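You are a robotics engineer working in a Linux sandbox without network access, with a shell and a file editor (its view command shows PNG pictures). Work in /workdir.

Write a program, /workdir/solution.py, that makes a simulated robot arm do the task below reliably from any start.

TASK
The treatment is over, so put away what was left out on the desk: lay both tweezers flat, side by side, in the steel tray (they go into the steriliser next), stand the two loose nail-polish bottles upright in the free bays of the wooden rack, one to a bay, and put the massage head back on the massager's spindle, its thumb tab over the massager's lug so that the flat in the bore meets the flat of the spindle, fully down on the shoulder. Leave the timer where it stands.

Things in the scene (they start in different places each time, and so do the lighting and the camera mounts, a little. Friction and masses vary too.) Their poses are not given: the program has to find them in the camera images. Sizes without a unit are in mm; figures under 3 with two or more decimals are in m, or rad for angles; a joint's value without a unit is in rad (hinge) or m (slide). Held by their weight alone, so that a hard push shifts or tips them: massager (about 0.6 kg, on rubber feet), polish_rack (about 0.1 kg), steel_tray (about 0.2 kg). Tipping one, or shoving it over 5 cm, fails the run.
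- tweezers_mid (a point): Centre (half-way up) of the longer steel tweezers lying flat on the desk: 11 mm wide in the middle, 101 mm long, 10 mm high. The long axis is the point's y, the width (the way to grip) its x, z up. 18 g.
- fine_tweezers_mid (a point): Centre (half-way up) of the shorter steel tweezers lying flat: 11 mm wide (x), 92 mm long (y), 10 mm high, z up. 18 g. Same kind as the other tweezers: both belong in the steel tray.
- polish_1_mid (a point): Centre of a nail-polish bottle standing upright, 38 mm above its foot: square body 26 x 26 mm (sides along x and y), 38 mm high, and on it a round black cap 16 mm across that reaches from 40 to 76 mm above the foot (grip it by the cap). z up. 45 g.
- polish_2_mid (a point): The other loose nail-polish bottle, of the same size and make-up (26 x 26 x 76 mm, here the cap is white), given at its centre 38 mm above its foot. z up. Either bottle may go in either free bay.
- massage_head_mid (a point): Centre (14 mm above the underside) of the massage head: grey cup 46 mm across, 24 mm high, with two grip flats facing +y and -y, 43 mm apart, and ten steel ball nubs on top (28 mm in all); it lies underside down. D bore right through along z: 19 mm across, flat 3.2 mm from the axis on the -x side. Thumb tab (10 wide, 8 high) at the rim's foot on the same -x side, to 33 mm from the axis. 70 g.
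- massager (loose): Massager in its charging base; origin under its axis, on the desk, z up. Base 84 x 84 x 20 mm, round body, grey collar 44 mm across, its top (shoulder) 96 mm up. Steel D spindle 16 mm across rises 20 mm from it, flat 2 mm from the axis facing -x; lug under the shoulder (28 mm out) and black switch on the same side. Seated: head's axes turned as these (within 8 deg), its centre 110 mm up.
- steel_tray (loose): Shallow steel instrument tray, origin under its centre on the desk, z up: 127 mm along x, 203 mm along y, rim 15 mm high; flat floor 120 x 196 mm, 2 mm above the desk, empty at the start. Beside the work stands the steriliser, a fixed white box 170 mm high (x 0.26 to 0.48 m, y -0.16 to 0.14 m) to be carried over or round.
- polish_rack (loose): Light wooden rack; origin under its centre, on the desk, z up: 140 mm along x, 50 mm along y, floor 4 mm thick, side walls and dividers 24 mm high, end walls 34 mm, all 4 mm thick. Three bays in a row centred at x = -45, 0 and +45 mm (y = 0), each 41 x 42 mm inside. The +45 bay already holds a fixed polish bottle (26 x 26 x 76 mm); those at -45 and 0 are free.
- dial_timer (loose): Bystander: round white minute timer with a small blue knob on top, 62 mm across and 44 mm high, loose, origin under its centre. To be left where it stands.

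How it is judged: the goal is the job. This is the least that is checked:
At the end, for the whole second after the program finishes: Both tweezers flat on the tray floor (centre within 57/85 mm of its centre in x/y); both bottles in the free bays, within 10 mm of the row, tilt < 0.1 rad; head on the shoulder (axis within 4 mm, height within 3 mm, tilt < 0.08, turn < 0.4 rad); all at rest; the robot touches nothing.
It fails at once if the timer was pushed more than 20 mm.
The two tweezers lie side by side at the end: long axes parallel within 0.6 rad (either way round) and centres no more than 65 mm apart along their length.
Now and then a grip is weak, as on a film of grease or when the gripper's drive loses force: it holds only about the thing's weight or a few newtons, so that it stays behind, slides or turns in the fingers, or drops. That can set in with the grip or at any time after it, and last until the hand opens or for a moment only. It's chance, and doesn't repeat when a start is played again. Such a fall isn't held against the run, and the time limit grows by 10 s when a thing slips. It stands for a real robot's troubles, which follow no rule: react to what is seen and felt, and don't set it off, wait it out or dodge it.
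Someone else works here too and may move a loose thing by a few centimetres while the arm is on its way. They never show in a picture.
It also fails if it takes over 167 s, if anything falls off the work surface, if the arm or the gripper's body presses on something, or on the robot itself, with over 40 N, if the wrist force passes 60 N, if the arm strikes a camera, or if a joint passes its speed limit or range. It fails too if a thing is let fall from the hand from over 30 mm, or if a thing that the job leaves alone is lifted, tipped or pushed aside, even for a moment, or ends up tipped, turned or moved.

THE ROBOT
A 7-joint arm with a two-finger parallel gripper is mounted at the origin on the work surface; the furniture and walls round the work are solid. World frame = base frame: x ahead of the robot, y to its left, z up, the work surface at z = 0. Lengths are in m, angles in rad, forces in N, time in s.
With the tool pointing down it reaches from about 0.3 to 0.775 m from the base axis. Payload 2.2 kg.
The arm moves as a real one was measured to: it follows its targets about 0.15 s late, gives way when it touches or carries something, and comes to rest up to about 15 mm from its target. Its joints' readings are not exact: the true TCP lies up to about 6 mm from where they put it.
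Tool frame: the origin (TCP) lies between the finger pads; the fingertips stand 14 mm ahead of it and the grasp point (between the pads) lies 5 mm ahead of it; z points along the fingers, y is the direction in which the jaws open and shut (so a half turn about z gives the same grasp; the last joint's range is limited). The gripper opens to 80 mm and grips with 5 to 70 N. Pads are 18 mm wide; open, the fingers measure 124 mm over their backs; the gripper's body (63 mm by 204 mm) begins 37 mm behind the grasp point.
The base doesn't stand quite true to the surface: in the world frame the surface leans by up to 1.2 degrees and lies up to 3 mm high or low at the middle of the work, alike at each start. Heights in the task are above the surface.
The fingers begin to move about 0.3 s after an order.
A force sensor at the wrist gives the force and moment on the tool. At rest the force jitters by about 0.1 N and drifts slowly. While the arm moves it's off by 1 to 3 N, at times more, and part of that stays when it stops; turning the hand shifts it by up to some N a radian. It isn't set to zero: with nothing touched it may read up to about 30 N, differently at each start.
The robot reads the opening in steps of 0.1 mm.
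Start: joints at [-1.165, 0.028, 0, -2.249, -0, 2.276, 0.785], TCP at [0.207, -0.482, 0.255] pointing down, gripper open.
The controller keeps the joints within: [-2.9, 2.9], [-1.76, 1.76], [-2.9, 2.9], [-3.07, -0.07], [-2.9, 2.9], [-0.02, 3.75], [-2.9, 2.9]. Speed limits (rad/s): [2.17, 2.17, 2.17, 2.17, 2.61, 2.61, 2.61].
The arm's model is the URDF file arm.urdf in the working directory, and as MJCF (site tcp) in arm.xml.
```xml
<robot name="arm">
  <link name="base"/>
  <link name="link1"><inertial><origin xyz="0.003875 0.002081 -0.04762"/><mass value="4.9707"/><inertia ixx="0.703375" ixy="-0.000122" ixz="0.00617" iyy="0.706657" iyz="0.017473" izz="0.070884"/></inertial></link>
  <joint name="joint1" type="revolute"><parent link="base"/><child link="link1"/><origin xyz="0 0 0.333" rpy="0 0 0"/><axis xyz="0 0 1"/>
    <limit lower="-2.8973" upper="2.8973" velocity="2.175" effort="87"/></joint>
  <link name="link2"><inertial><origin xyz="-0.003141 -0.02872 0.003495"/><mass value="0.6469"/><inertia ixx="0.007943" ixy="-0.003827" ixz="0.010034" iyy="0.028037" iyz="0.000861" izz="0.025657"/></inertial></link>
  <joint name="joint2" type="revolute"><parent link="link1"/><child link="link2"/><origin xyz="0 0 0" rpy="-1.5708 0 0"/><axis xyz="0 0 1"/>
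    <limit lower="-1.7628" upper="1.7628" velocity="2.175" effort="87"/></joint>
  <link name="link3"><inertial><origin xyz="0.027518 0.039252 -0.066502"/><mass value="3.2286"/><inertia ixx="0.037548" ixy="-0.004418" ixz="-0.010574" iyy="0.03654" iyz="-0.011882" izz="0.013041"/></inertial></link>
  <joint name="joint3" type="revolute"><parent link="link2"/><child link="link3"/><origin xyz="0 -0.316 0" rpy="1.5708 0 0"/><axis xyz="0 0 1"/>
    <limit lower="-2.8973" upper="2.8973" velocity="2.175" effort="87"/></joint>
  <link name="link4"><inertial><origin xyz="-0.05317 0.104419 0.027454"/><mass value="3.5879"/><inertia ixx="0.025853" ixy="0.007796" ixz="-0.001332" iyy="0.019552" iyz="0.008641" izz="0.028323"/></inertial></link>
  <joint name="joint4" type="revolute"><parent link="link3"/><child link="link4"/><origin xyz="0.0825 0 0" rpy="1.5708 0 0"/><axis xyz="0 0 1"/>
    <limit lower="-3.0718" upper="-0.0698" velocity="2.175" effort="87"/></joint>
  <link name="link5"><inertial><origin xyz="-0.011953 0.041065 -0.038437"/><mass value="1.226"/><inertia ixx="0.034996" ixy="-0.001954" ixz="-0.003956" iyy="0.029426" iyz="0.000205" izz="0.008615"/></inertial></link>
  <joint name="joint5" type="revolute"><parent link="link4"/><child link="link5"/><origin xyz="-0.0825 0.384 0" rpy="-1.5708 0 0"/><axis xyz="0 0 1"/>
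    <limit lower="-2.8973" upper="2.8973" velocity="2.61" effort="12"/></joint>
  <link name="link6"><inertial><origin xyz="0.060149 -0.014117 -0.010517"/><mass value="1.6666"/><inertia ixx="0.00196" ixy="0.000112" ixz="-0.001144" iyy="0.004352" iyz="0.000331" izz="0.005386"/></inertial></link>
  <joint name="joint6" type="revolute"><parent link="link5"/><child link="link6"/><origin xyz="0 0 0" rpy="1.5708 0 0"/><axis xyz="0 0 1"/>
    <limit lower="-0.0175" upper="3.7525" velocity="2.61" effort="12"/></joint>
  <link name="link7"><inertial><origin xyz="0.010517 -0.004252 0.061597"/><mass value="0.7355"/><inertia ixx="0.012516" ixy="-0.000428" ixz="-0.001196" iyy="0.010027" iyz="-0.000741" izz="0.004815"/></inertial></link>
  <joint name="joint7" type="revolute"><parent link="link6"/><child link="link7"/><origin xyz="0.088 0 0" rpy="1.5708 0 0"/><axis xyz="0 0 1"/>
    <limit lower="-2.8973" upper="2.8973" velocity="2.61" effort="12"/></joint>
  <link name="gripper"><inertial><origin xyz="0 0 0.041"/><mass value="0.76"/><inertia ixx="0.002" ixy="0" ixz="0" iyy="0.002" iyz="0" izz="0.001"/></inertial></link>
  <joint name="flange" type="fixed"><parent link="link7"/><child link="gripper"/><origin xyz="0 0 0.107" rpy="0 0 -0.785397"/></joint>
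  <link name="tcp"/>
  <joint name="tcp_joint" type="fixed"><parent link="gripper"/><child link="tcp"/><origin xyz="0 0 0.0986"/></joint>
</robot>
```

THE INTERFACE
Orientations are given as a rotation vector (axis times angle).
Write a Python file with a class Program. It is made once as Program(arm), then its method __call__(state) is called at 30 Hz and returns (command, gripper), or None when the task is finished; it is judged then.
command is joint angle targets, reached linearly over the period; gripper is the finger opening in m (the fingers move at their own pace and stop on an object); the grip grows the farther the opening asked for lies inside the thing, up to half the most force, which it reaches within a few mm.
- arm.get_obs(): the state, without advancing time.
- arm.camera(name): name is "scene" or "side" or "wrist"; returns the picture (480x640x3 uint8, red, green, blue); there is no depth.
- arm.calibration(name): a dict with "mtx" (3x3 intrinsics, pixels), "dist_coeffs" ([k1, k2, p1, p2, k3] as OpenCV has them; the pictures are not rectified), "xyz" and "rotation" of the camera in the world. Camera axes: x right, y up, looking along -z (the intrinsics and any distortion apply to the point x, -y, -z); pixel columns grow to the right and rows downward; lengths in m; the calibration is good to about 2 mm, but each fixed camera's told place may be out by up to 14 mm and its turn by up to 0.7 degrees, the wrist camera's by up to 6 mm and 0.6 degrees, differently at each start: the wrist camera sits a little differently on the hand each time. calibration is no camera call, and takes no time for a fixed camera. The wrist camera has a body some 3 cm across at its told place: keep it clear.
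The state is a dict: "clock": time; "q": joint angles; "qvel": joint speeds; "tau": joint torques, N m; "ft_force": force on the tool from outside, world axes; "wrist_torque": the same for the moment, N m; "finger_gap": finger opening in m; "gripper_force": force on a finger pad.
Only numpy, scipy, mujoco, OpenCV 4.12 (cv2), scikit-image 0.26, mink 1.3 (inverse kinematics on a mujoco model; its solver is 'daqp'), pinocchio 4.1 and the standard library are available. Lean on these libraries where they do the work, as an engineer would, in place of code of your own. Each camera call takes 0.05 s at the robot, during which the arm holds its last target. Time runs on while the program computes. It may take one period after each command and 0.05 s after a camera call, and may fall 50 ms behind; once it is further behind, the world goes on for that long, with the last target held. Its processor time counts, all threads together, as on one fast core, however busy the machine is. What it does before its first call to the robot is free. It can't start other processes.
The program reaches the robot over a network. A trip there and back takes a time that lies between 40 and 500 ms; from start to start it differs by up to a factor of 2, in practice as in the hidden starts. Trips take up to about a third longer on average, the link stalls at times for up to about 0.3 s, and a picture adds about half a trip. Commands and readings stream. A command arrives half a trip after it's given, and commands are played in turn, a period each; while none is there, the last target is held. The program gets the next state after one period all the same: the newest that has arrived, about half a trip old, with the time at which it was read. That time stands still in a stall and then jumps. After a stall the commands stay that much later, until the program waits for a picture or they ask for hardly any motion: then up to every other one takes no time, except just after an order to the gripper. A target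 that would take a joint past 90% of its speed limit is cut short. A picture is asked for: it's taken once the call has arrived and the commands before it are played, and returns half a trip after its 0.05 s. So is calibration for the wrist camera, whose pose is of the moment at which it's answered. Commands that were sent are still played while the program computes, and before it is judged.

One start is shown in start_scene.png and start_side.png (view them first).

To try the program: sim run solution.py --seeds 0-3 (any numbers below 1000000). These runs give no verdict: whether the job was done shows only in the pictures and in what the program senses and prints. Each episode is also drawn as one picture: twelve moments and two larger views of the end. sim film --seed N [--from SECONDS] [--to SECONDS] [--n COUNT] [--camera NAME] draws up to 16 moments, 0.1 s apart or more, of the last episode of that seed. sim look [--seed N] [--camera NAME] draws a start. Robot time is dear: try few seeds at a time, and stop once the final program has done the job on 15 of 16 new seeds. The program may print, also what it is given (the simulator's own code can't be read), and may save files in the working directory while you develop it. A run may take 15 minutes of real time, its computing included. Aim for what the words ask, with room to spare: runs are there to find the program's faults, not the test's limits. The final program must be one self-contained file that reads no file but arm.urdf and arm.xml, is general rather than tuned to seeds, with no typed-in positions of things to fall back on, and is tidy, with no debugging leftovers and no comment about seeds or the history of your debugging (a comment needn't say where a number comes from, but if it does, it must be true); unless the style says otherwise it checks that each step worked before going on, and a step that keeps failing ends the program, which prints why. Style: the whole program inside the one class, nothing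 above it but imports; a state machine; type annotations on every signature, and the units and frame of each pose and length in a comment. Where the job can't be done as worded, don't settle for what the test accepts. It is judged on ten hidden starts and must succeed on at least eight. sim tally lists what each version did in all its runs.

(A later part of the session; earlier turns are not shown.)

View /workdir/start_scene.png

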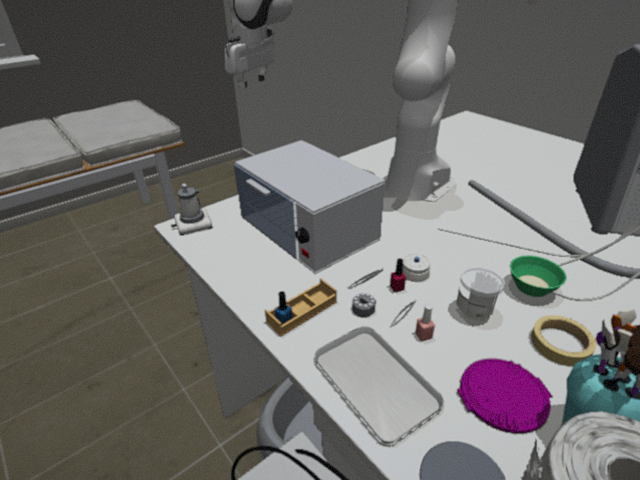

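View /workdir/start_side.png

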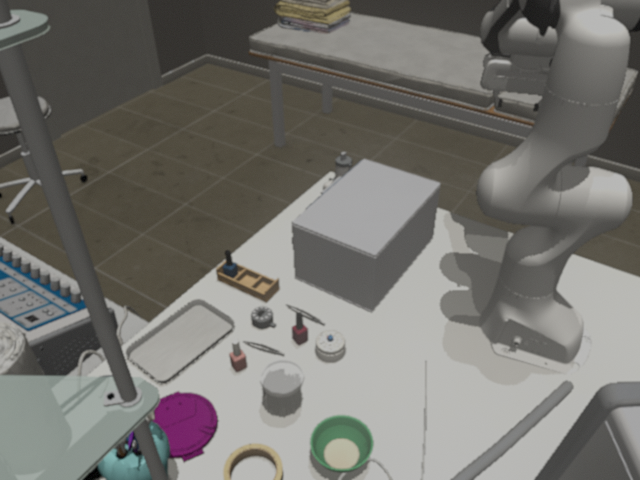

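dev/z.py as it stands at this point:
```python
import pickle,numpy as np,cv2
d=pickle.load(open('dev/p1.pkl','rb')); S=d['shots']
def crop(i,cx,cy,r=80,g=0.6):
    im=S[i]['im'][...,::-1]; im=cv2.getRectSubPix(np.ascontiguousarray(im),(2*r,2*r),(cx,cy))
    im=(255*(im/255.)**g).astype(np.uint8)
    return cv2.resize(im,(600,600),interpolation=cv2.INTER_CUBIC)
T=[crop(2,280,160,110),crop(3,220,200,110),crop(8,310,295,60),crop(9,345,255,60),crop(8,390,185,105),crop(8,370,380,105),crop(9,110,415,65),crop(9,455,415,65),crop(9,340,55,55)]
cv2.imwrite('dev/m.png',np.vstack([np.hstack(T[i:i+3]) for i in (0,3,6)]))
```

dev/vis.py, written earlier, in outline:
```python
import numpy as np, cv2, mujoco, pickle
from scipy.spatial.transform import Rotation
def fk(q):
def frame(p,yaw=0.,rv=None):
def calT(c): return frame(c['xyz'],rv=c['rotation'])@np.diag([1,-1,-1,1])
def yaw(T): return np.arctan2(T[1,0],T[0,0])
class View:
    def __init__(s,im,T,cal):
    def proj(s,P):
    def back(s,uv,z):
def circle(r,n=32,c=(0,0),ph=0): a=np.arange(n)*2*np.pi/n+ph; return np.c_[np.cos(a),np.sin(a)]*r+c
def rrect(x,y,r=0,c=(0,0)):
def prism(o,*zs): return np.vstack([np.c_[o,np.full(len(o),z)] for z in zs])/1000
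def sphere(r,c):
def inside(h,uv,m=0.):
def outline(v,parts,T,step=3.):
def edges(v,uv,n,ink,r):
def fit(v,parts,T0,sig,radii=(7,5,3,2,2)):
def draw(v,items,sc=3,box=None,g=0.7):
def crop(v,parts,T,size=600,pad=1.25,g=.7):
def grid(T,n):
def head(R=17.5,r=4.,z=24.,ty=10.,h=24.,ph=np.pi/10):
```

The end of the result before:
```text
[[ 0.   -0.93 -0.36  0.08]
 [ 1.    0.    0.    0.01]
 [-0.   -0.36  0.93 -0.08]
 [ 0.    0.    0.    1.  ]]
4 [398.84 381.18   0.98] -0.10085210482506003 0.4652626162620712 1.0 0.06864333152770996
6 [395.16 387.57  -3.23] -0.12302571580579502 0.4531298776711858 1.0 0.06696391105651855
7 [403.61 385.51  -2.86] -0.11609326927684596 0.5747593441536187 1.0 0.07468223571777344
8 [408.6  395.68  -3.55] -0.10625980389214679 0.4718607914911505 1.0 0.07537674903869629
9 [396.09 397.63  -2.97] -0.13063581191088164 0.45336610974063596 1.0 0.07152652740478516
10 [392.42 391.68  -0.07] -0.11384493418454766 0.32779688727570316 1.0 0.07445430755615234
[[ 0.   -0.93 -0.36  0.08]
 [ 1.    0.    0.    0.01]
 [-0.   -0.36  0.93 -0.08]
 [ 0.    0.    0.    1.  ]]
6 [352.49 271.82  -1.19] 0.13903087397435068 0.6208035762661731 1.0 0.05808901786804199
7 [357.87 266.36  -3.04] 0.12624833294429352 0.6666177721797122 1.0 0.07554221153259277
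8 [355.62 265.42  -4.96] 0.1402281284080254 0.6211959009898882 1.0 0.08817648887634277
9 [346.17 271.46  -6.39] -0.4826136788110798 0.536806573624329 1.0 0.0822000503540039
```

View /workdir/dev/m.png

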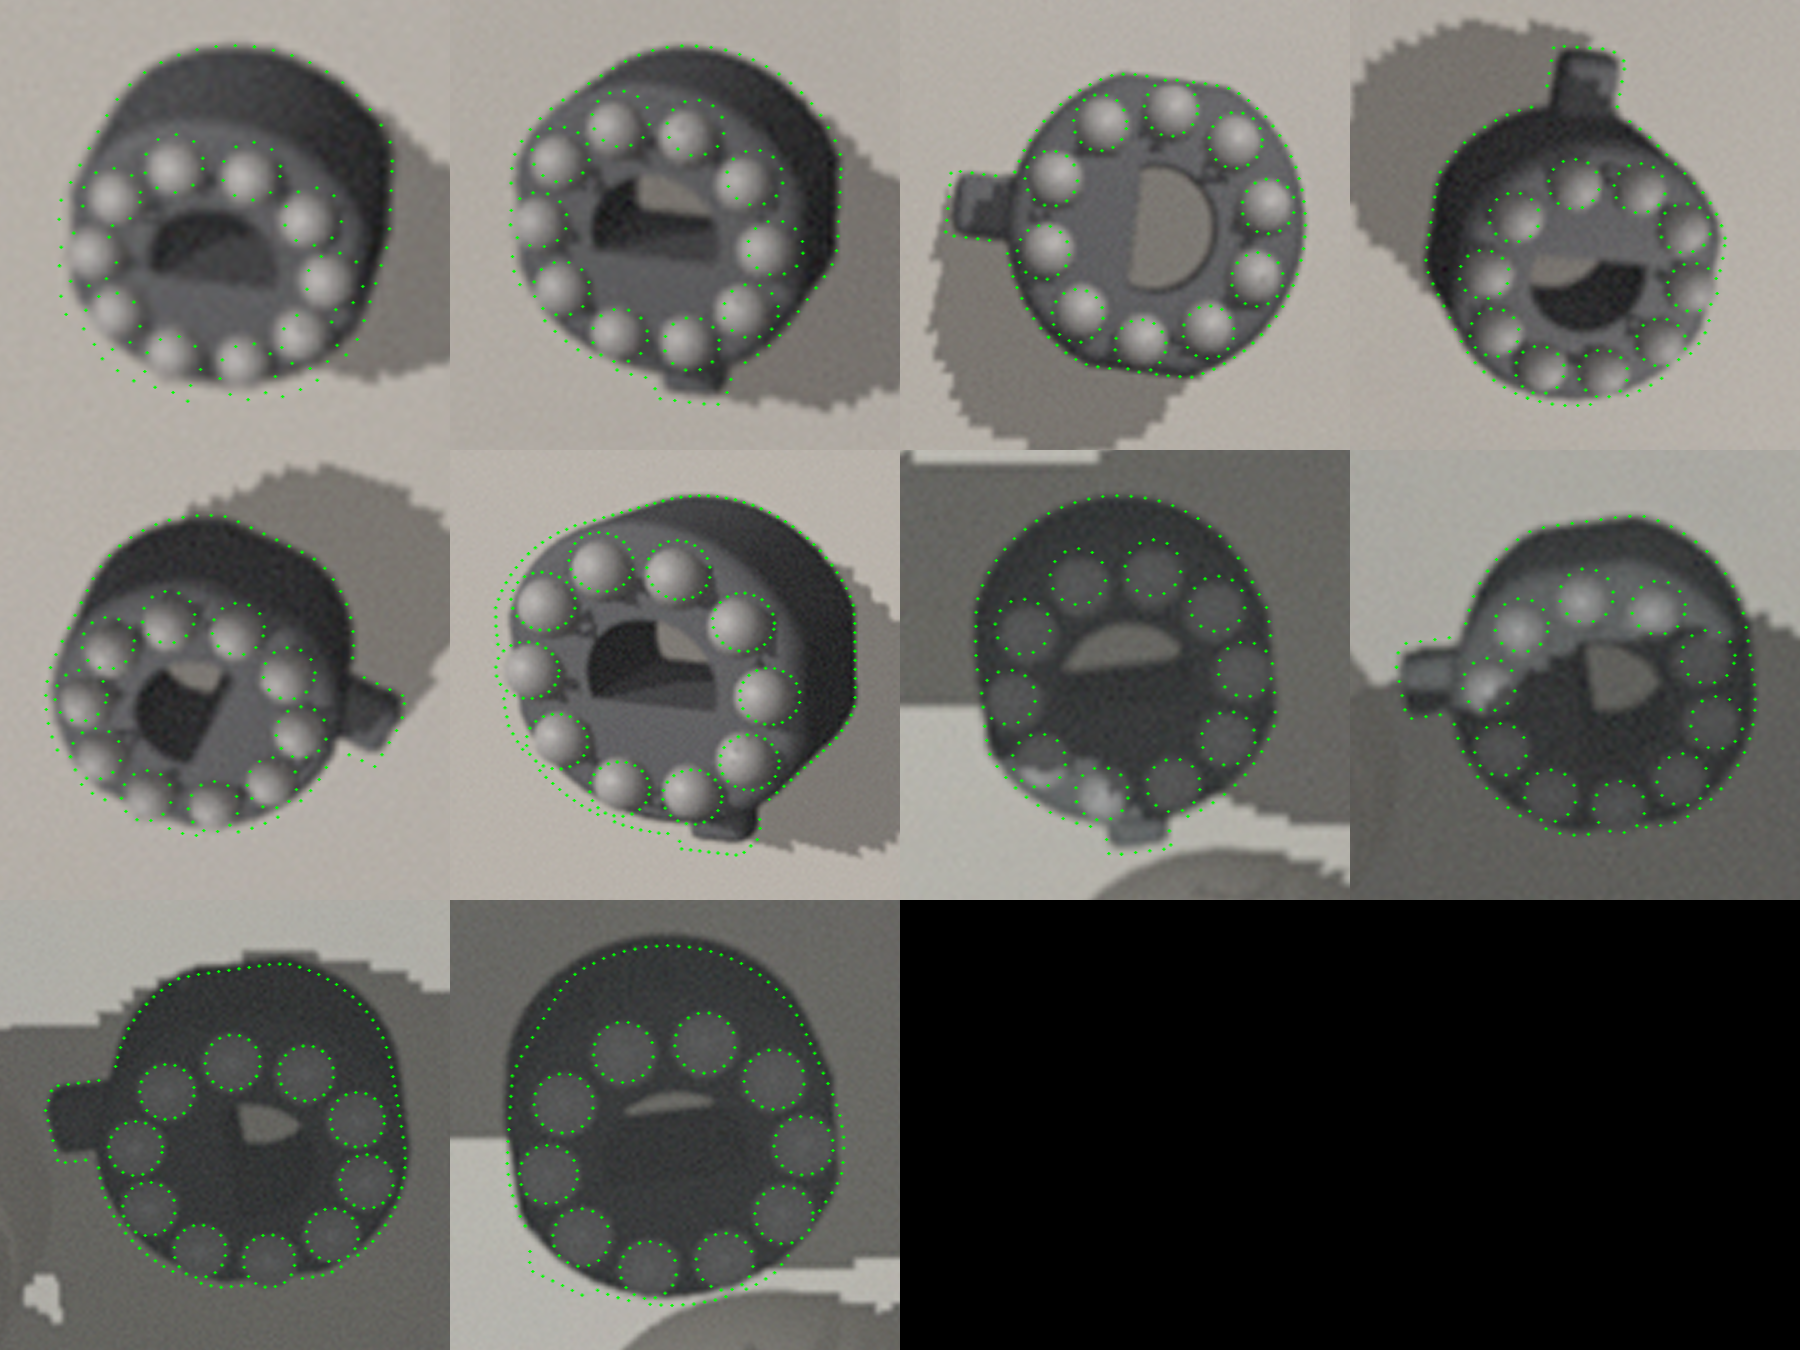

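```bash
cd /workdir && cat > dev/z.py <<'E'
import pickle,numpy as np,cv2
d=pickle.load(open('dev/p2_11.pkl','rb')); S=d['shots']
def crop(i,cx,cy,r=80,g=0.6):
    im=S[i]['im'][...,::-1]; im=cv2.getRectSubPix(np.ascontiguousarray(im),(2*r,2*r),(cx,cy))
    im=(255*(im/255.)**g).astype(np.uint8)
    return cv2.resize(im,(600,600),interpolation=cv2.INTER_CUBIC)
T=[crop(5,410,145,110),crop(7,535,355,110),crop(8,210,420,70),crop(3,215,260,140),crop(10,235,190,105),crop(10,380,300,80),crop(10,110,415,65),crop(10,450,415,65),crop(12,275,415,65)]
cv2.imwrite('dev/m.png',np.vstack([np.hstack(T[i:i+3]) for i in (0,3,6)]))
E
python dev/z.py
```

View /workdir/dev/m.png

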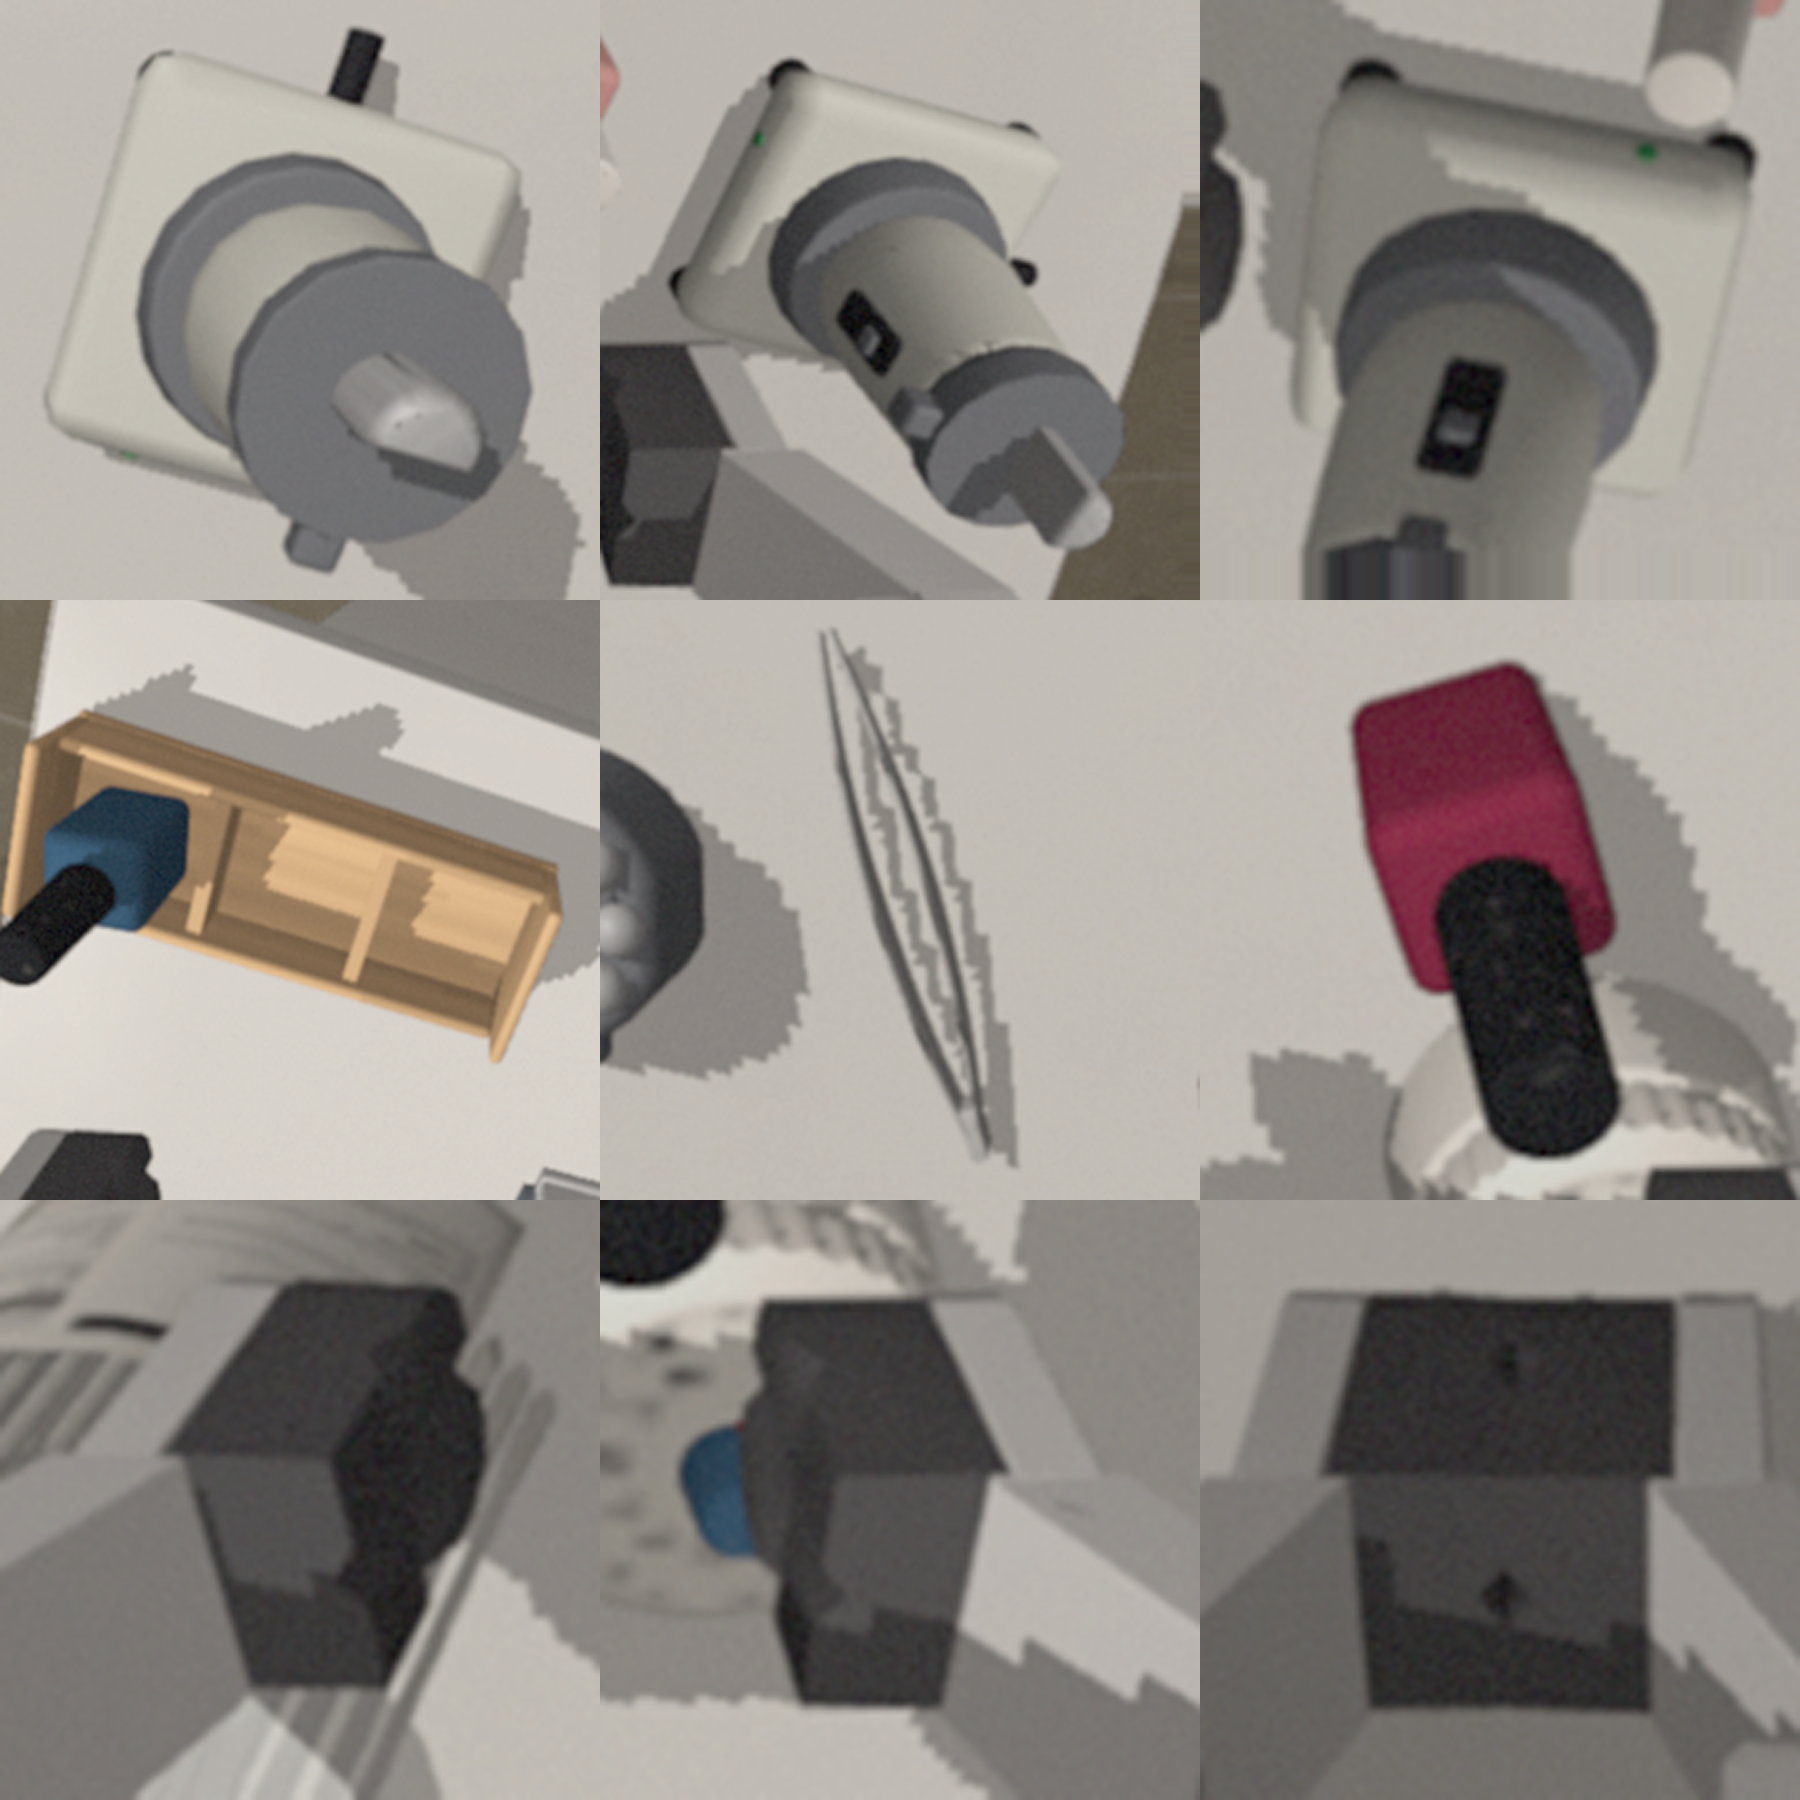

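```bash
cd /workdir && cat > dev/ba.py <<'E'
import sys,time; sys.path.insert(0,'dev')
from vis import *
from scipy.optimize import least_squares
SH=dict(bR=17,br=4,bz=24.5,hch=1.,hR=23,hF=21.5,tx=33,ty=10,tz=8,
 c_r=22,c_z0=88,c_z1=96,ring_r=29,ring_z0=20,ring_z1=30,body_r0=22.5,body_r1=21,lug_x=28,lug_y=7,lug_z0=84,lug_z1=90,base=84,base_r=6,base_z0=5,base_z1=15,plug_x=60,plug_r=3.5,plug_z=9,sp_r=8,sp_z=116,sp_ch=1.5,sp_f=2,
 bo=26,bo_r=4,bo_ch=2,bo_h=38,cap_r=8,cap_r1=8,cap_h=76,rk_x=140,rk_y=50,rk_y2=50,rk_h=24,rk_e=34,tr_x=127,tr_y=203,tr_r=18,tr_h=15,tr_in=3,
 pa=8.5,pb=8.8,pb2=8.8,pz=-4,pt1=9,pt2=10,pt3=9.5,pi=0.5,pbr=7,pby=-.5,pzt=14)
def model(kind,s,gap=0.08):
    if kind=='head':
        def o(k): c=circle(s['hR']-k,48); c[:,1]=np.clip(c[:,1],k-s['hF'],s['hF']-k); return c
        return [(np.vstack([prism(o(0),0,24-s['hch']),prism(o(s['hch']),24)]),'dark',0),(prism(rrect(s['tx']-20,s['ty'],1.5,c=(-10-s['tx']/2,0)),0,s['tz']),'dark',0)]+[(sphere(s['br'],(*c,s['bz'])),'light',1) for c in circle(s['bR'],10,ph=np.pi/10)]
    if kind=='mass':
        def D(k): c=circle(s['sp_r']-k,32); c[:,0]=np.maximum(c[:,0],-s['sp_f']); return c
        return [(prism(rrect(s['base'],s['base'],s['base_r']),s['base_z0'],s['base_z1']),'any',0),
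          (prism(circle(s['ring_r'],16),s['ring_z0'],s['ring_z1']),'dark',1),(np.vstack([prism(circle(s['body_r0']),s['ring_z1']),prism(circle(s['body_r1']),s['c_z0'])]),'light',2),
          (prism(circle(s['c_r'],16),s['c_z0'],s['c_z1']),'dark',3),(prism(rrect(s['lug_x']-20,s['lug_y'],1,c=(-10-s['lug_x']/2,0)),s['lug_z0'],s['lug_z1']),'dark',3),
          (np.vstack([prism(D(0),96,s['sp_z']-s['sp_ch']),prism(D(s['sp_ch']),s['sp_z'])]),'light',4),
          (np.vstack([np.c_[np.full(12,x),circle(s['plug_r'],12,(0,s['plug_z']))] for x in (42,s['plug_x'])])/1000,'dark',5)]
    if kind in('red','pink'):
        b=s['bo'];c=s['bo_ch']
        return [(np.vstack([prism(rrect(b,b,s['bo_r']),c,s['bo_h']-c),prism(rrect(b-2*c,b-2*c,s['bo_r']-c*.7),0,s['bo_h'])]),'warm',0),(np.vstack([prism(circle(s['cap_r']),40),prism(circle(s['cap_r1']),s['cap_h'])]),'dark' if kind=='red' else 'any',1)]
    if kind=='rack':
        return [(prism(rrect(s['rk_x']-4,s['rk_y']),0,s['rk_h']),'warm',0)]+[(prism(rrect(4,s['rk_y2'],c=(g*(s['rk_x']/2-2),0)),0,s['rk_e']),'warm',0) for g in (1,-1)]+[(prism(circle(9,12,(45,0)),30,76),'none',1),(prism(circle(18,12,(45,0)),20,40),'none',1)]
    if kind=='tray':
        k=s['tr_in']; return [(np.vstack([prism(rrect(s['tr_x'],s['tr_y'],s['tr_r']),s['tr_h']),prism(rrect(s['tr_x']-2*k,s['tr_y']-2*k,s['tr_r']),0)]),'any',0)]
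    if kind=='pads':
        g=gap*500; P=np.array([(s['pa'],s['pi'],s['pzt']),(s['pa'],s['pt1'],s['pzt']),(s['pb'],s['pt2'],s['pz']),(-s['pb2'],s['pt3'],s['pz']),(-s['pb2'],s['pi'],s['pz'])]+[(x,s['pby'],z) for x,z in circle(s['pbr'],16,(0,5))])+(0,g,0)
        return [(P*(1,k,1)/1000,'dark',k) for k in (1,-1)]
def fingers(gap):
    g=gap*500
    return [np.array([(x,k*(g+y),z) for x,y,z in P])/1000 for k in(1,-1) for P in ([(a,b,c) for a in(-9,9) for b,c in((-1,14),(14,14),(-1,-5),(16,-5))],[(a,b,c) for a in(-10,10) for b,c in((9,-4),(16,-4),(15,-33),(27,-33))])]
def mkview(s,X,cal,dq=np.zeros(7)):
    Tt=fk(s['st']['q']+dq); v=View(s['im'],Tt@X,cal); v.tool=Tt
    for P in fingers(s['st']['finger_gap']): v.hide.append(cv2.convexHull(v.proj(P@Tt[:3,:3].T+Tt[:3,3]).astype(np.float32))[:,0])
    return v
DS={'p2_11':dict(objs={'head':((.400,.392,-.115),[4,6,7,8,9,10]),'mass':((.53,.205,-.3),[4,5,7]),'red':((.34,.28,.3),[4,6,7,8,9,10]),'pink':((.435,.27,-.3),[4,5,6,7,9,10]),'rack':((.53,-.24,0),[1,2,3]),'tray':((.535,.39,-.08),[4,5])},pads=[4,5,6,7,8,9,10,11,12]),
    'p1':dict(objs={'head':((.352,.268,.135),[5,6,7,8,9]),'mass':((.53,-.24,.25),[1,2,3,4]),'red':((.40,.40,.2),[5,6,7,10]),'pink':((.435,.275,-.3),[5,6,7,9,10]),'rack':((.535,.215,-.1),[10,11]),'tray':((.545,.39,-.08),[10])},pads=[5,6,7,8,9,10,11,12,13])}
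if __name__=='__main__':
    out=[];init={}
    for name,ds in DS.items():
        d,S,X,cal=load(name); 
        for k,(p,vs) in ds['objs'].items():
            m=model(k,SH)
            for i in vs:
                v=mkview(S[i],X,cal)
                r=[fit(v,m,frame((p[0]+a,p[1]+b,0),p[2]),np.array([.02,.02,.004,0,0,.3]),(12,9,6,3,2)) for a in (-.012,0,.012) for b in (-.012,0,.012)]; T,s,vis=max(r,key=lambda x:x[1]*x[2]**.5)
                print(name,k,i,T[:3,3]*1000,round(yaw(T),3),round(s,2),round(vis,2)); init[name,k,i]=T
                if k!='head' and i in vs[:3]: out.append(crop(v,m,T,330))
        for i in ds['pads']:
            v=View(S[i]['im'],X,cal); m=model('pads',SH,S[i]['st']['finger_gap']); T,s,vis=fit(v,m,np.eye(4),np.array([.005,.005,.005,.01,.01,.01]),(20,14,8,5,3,2)); init[name,'pads',i]=T; print('pads',T[:3,3]*1000,s)
        v=View(S[ds['pads'][0]]['im'],X,cal); out.append(crop(v,model('pads',SH)[:1],init[name,'pads',ds['pads'][0]],330))
    pickle.dump(init,open('dev/init.pkl','wb'))
    cv2.imwrite('dev/m.png',grid(out,6))
E
python dev/ba.py
```

View /workdir/dev/m.png

```text
p2_11 head 4 [397.88 381.48  -0.81] -0.123 0.53 1.0
p2_11 head 6 [394.98 387.71  -3.26] -0.117 0.52 1.0
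p2_11 head 7 [397.75 378.13  -0.93] -0.123 0.19 1.0
p2_11 head 8 [408.38 395.59  -3.68] -0.109 0.53 1.0
p2_11 head 9 [395.89 398.14  -4.05] -0.114 0.54 1.0
p2_11 head 10 [391.61 393.18  -4.5 ] -0.112 0.47 1.0
p2_11 mass 4 [543.79 206.96   2.89] -0.289 0.51 1.0
p2_11 mass 5 [541.48 209.94   2.95] -0.279 0.46 1.0
p2_11 mass 7 [549.25 208.12  -2.55] -0.285 0.24 0.9
p2_11 red 4 [353.82 260.94  -0.66] 0.206 0.56 1.0
p2_11 red 6 [351.54 266.05  -0.68] 0.23 0.56 1.0
p2_11 red 7 [329.73 265.04   0.17] 0.351 0.19 1.0
p2_11 red 8 [352.45 286.15  -0.09] 0.278 0.19 1.0
p2_11 red 9 [352.44 275.83  -0.8 ] 0.35 0.51 1.0
p2_11 red 10 [346.76 269.5   -7.1 ] 0.315 0.67 0.94
p2_11 pink 4 [448.62 259.57  -0.69] -0.261 0.55 1.0
p2_11 pink 5 [444.56 262.2   -4.47] -0.291 0.61 1.0
p2_11 pink 6 [448.48 265.31  -0.87] -0.317 0.57 1.0
p2_11 pink 7 [444.23 272.33  -0.04] -0.291 0.19 1.0
p2_11 pink 9 [449.61 274.93  -1.05] -0.375 0.48 1.0
p2_11 pink 10 [446.25 268.69  -4.64] -0.288 0.54 1.0
p2_11 rack 1 [ 544.44 -245.37    0.59] 0.028 0.68 1.0
p2_11 rack 2 [ 543.27 -240.86    0.96] 0.033 0.66 0.78
p2_11 rack 3 [ 547.27 -232.92   -2.21] 0.037 0.55 1.0
p2_11 tray 4 [546.69 400.71  -1.49] -0.088 0.83 1.0
p2_11 tray 5 [538.74 405.63  -7.19] -0.087 0.84 0.66
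pads [-6.55  1.19  2.68] 0.4158596193238475
pads [-4.4   0.85  2.56] 0.3195249697055282
pads [-2.8   0.99  2.51] 0.2873650181186795
pads [-6.69  1.28  2.67] 0.43374187382871776
pads [-1.66  0.99  2.47] 0.31447055493167003
pads [-3.57  0.74  2.46] 0.22777482597513174
pads [-6.55  1.19  2.64] 0.4734568607125171
pads [-12.81  -0.35   5.52] 0.374735671989671
pads [-13.11  -0.34   5.74] 0.4010053808933304
p1 head 5 [354.33 267.49  -0.49] 0.118 0.59 1.0
p1 head 6 [352.11 271.69  -1.05] 0.142 0.78 1.0
p1 head 7 [357.89 266.51  -2.37] 0.121 0.72 1.0
p1 head 8 [355.73 267.84  -1.67] 0.141 0.75 1.0
p1 head 9 [348.91 272.02  -1.29] 0.147 0.68 1.0
p1 mass 1 [ 539.63 -238.52    8.14] 0.214 0.39 1.0
p1 mass 2 [ 541.3  -237.24    5.27] 0.239 0.22 1.0
p1 mass 3 [ 538.75 -231.17    5.54] 0.203 0.46 1.0
p1 mass 4 [ 539.13 -238.75    6.65] 0.204 0.37 1.0
p1 red 5 [405.37 391.19  -0.29] 0.2 0.52 1.0
p1 red 6 [404.05 396.96  -1.46] 0.198 0.57 1.0
p1 red 7 [411.06 390.77  -1.65] 0.191 0.42 1.0
p1 red 10 [404.28 389.3   -2.96] 0.056 0.57 1.0
p1 pink 5 [447.64 273.43  -0.85] -0.251 0.79 1.0
p1 pink 6 [446.94 277.97  -0.74] -0.266 0.71 1.0
p1 pink 7 [453.16 272.44  -1.71] -0.279 0.55 1.0
p1 pink 9 [444.86 275.77  -4.91] -0.491 0.27 1.0
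p1 pink 10 [446.44 271.18  -2.1 ] -0.261 0.69 0.91
p1 rack 10 [547.6  208.28  -0.36] -0.096 0.53 0.94
p1 rack 11 [541.51 210.6    1.64] -0.078 0.6 1.0
p1 tray 10 [554.46 391.46  -7.96] -0.089 0.79 1.0
pads [-0.9   1.45 -1.48] 0.24705819897734135
pads [-4.15  1.83 -1.44] 0.35552288908204494
pads [-0.98  1.29 -1.5 ] 0.25319061287562084
pads [-4.96  2.2  -1.9 ] 0.4365606369793354
pads [-2.01  1.42 -1.42] 0.24875869575709572
pads [-4.9   1.99 -1.28] 0.428271655725321
pads [-0.89  1.29 -1.5 ] 0.26991125799087384
pads [-3.32  1.61  0.64] 0.27207309963480086
pads [ 3.51  0.34 -2.96] 0.16165862138237602
```

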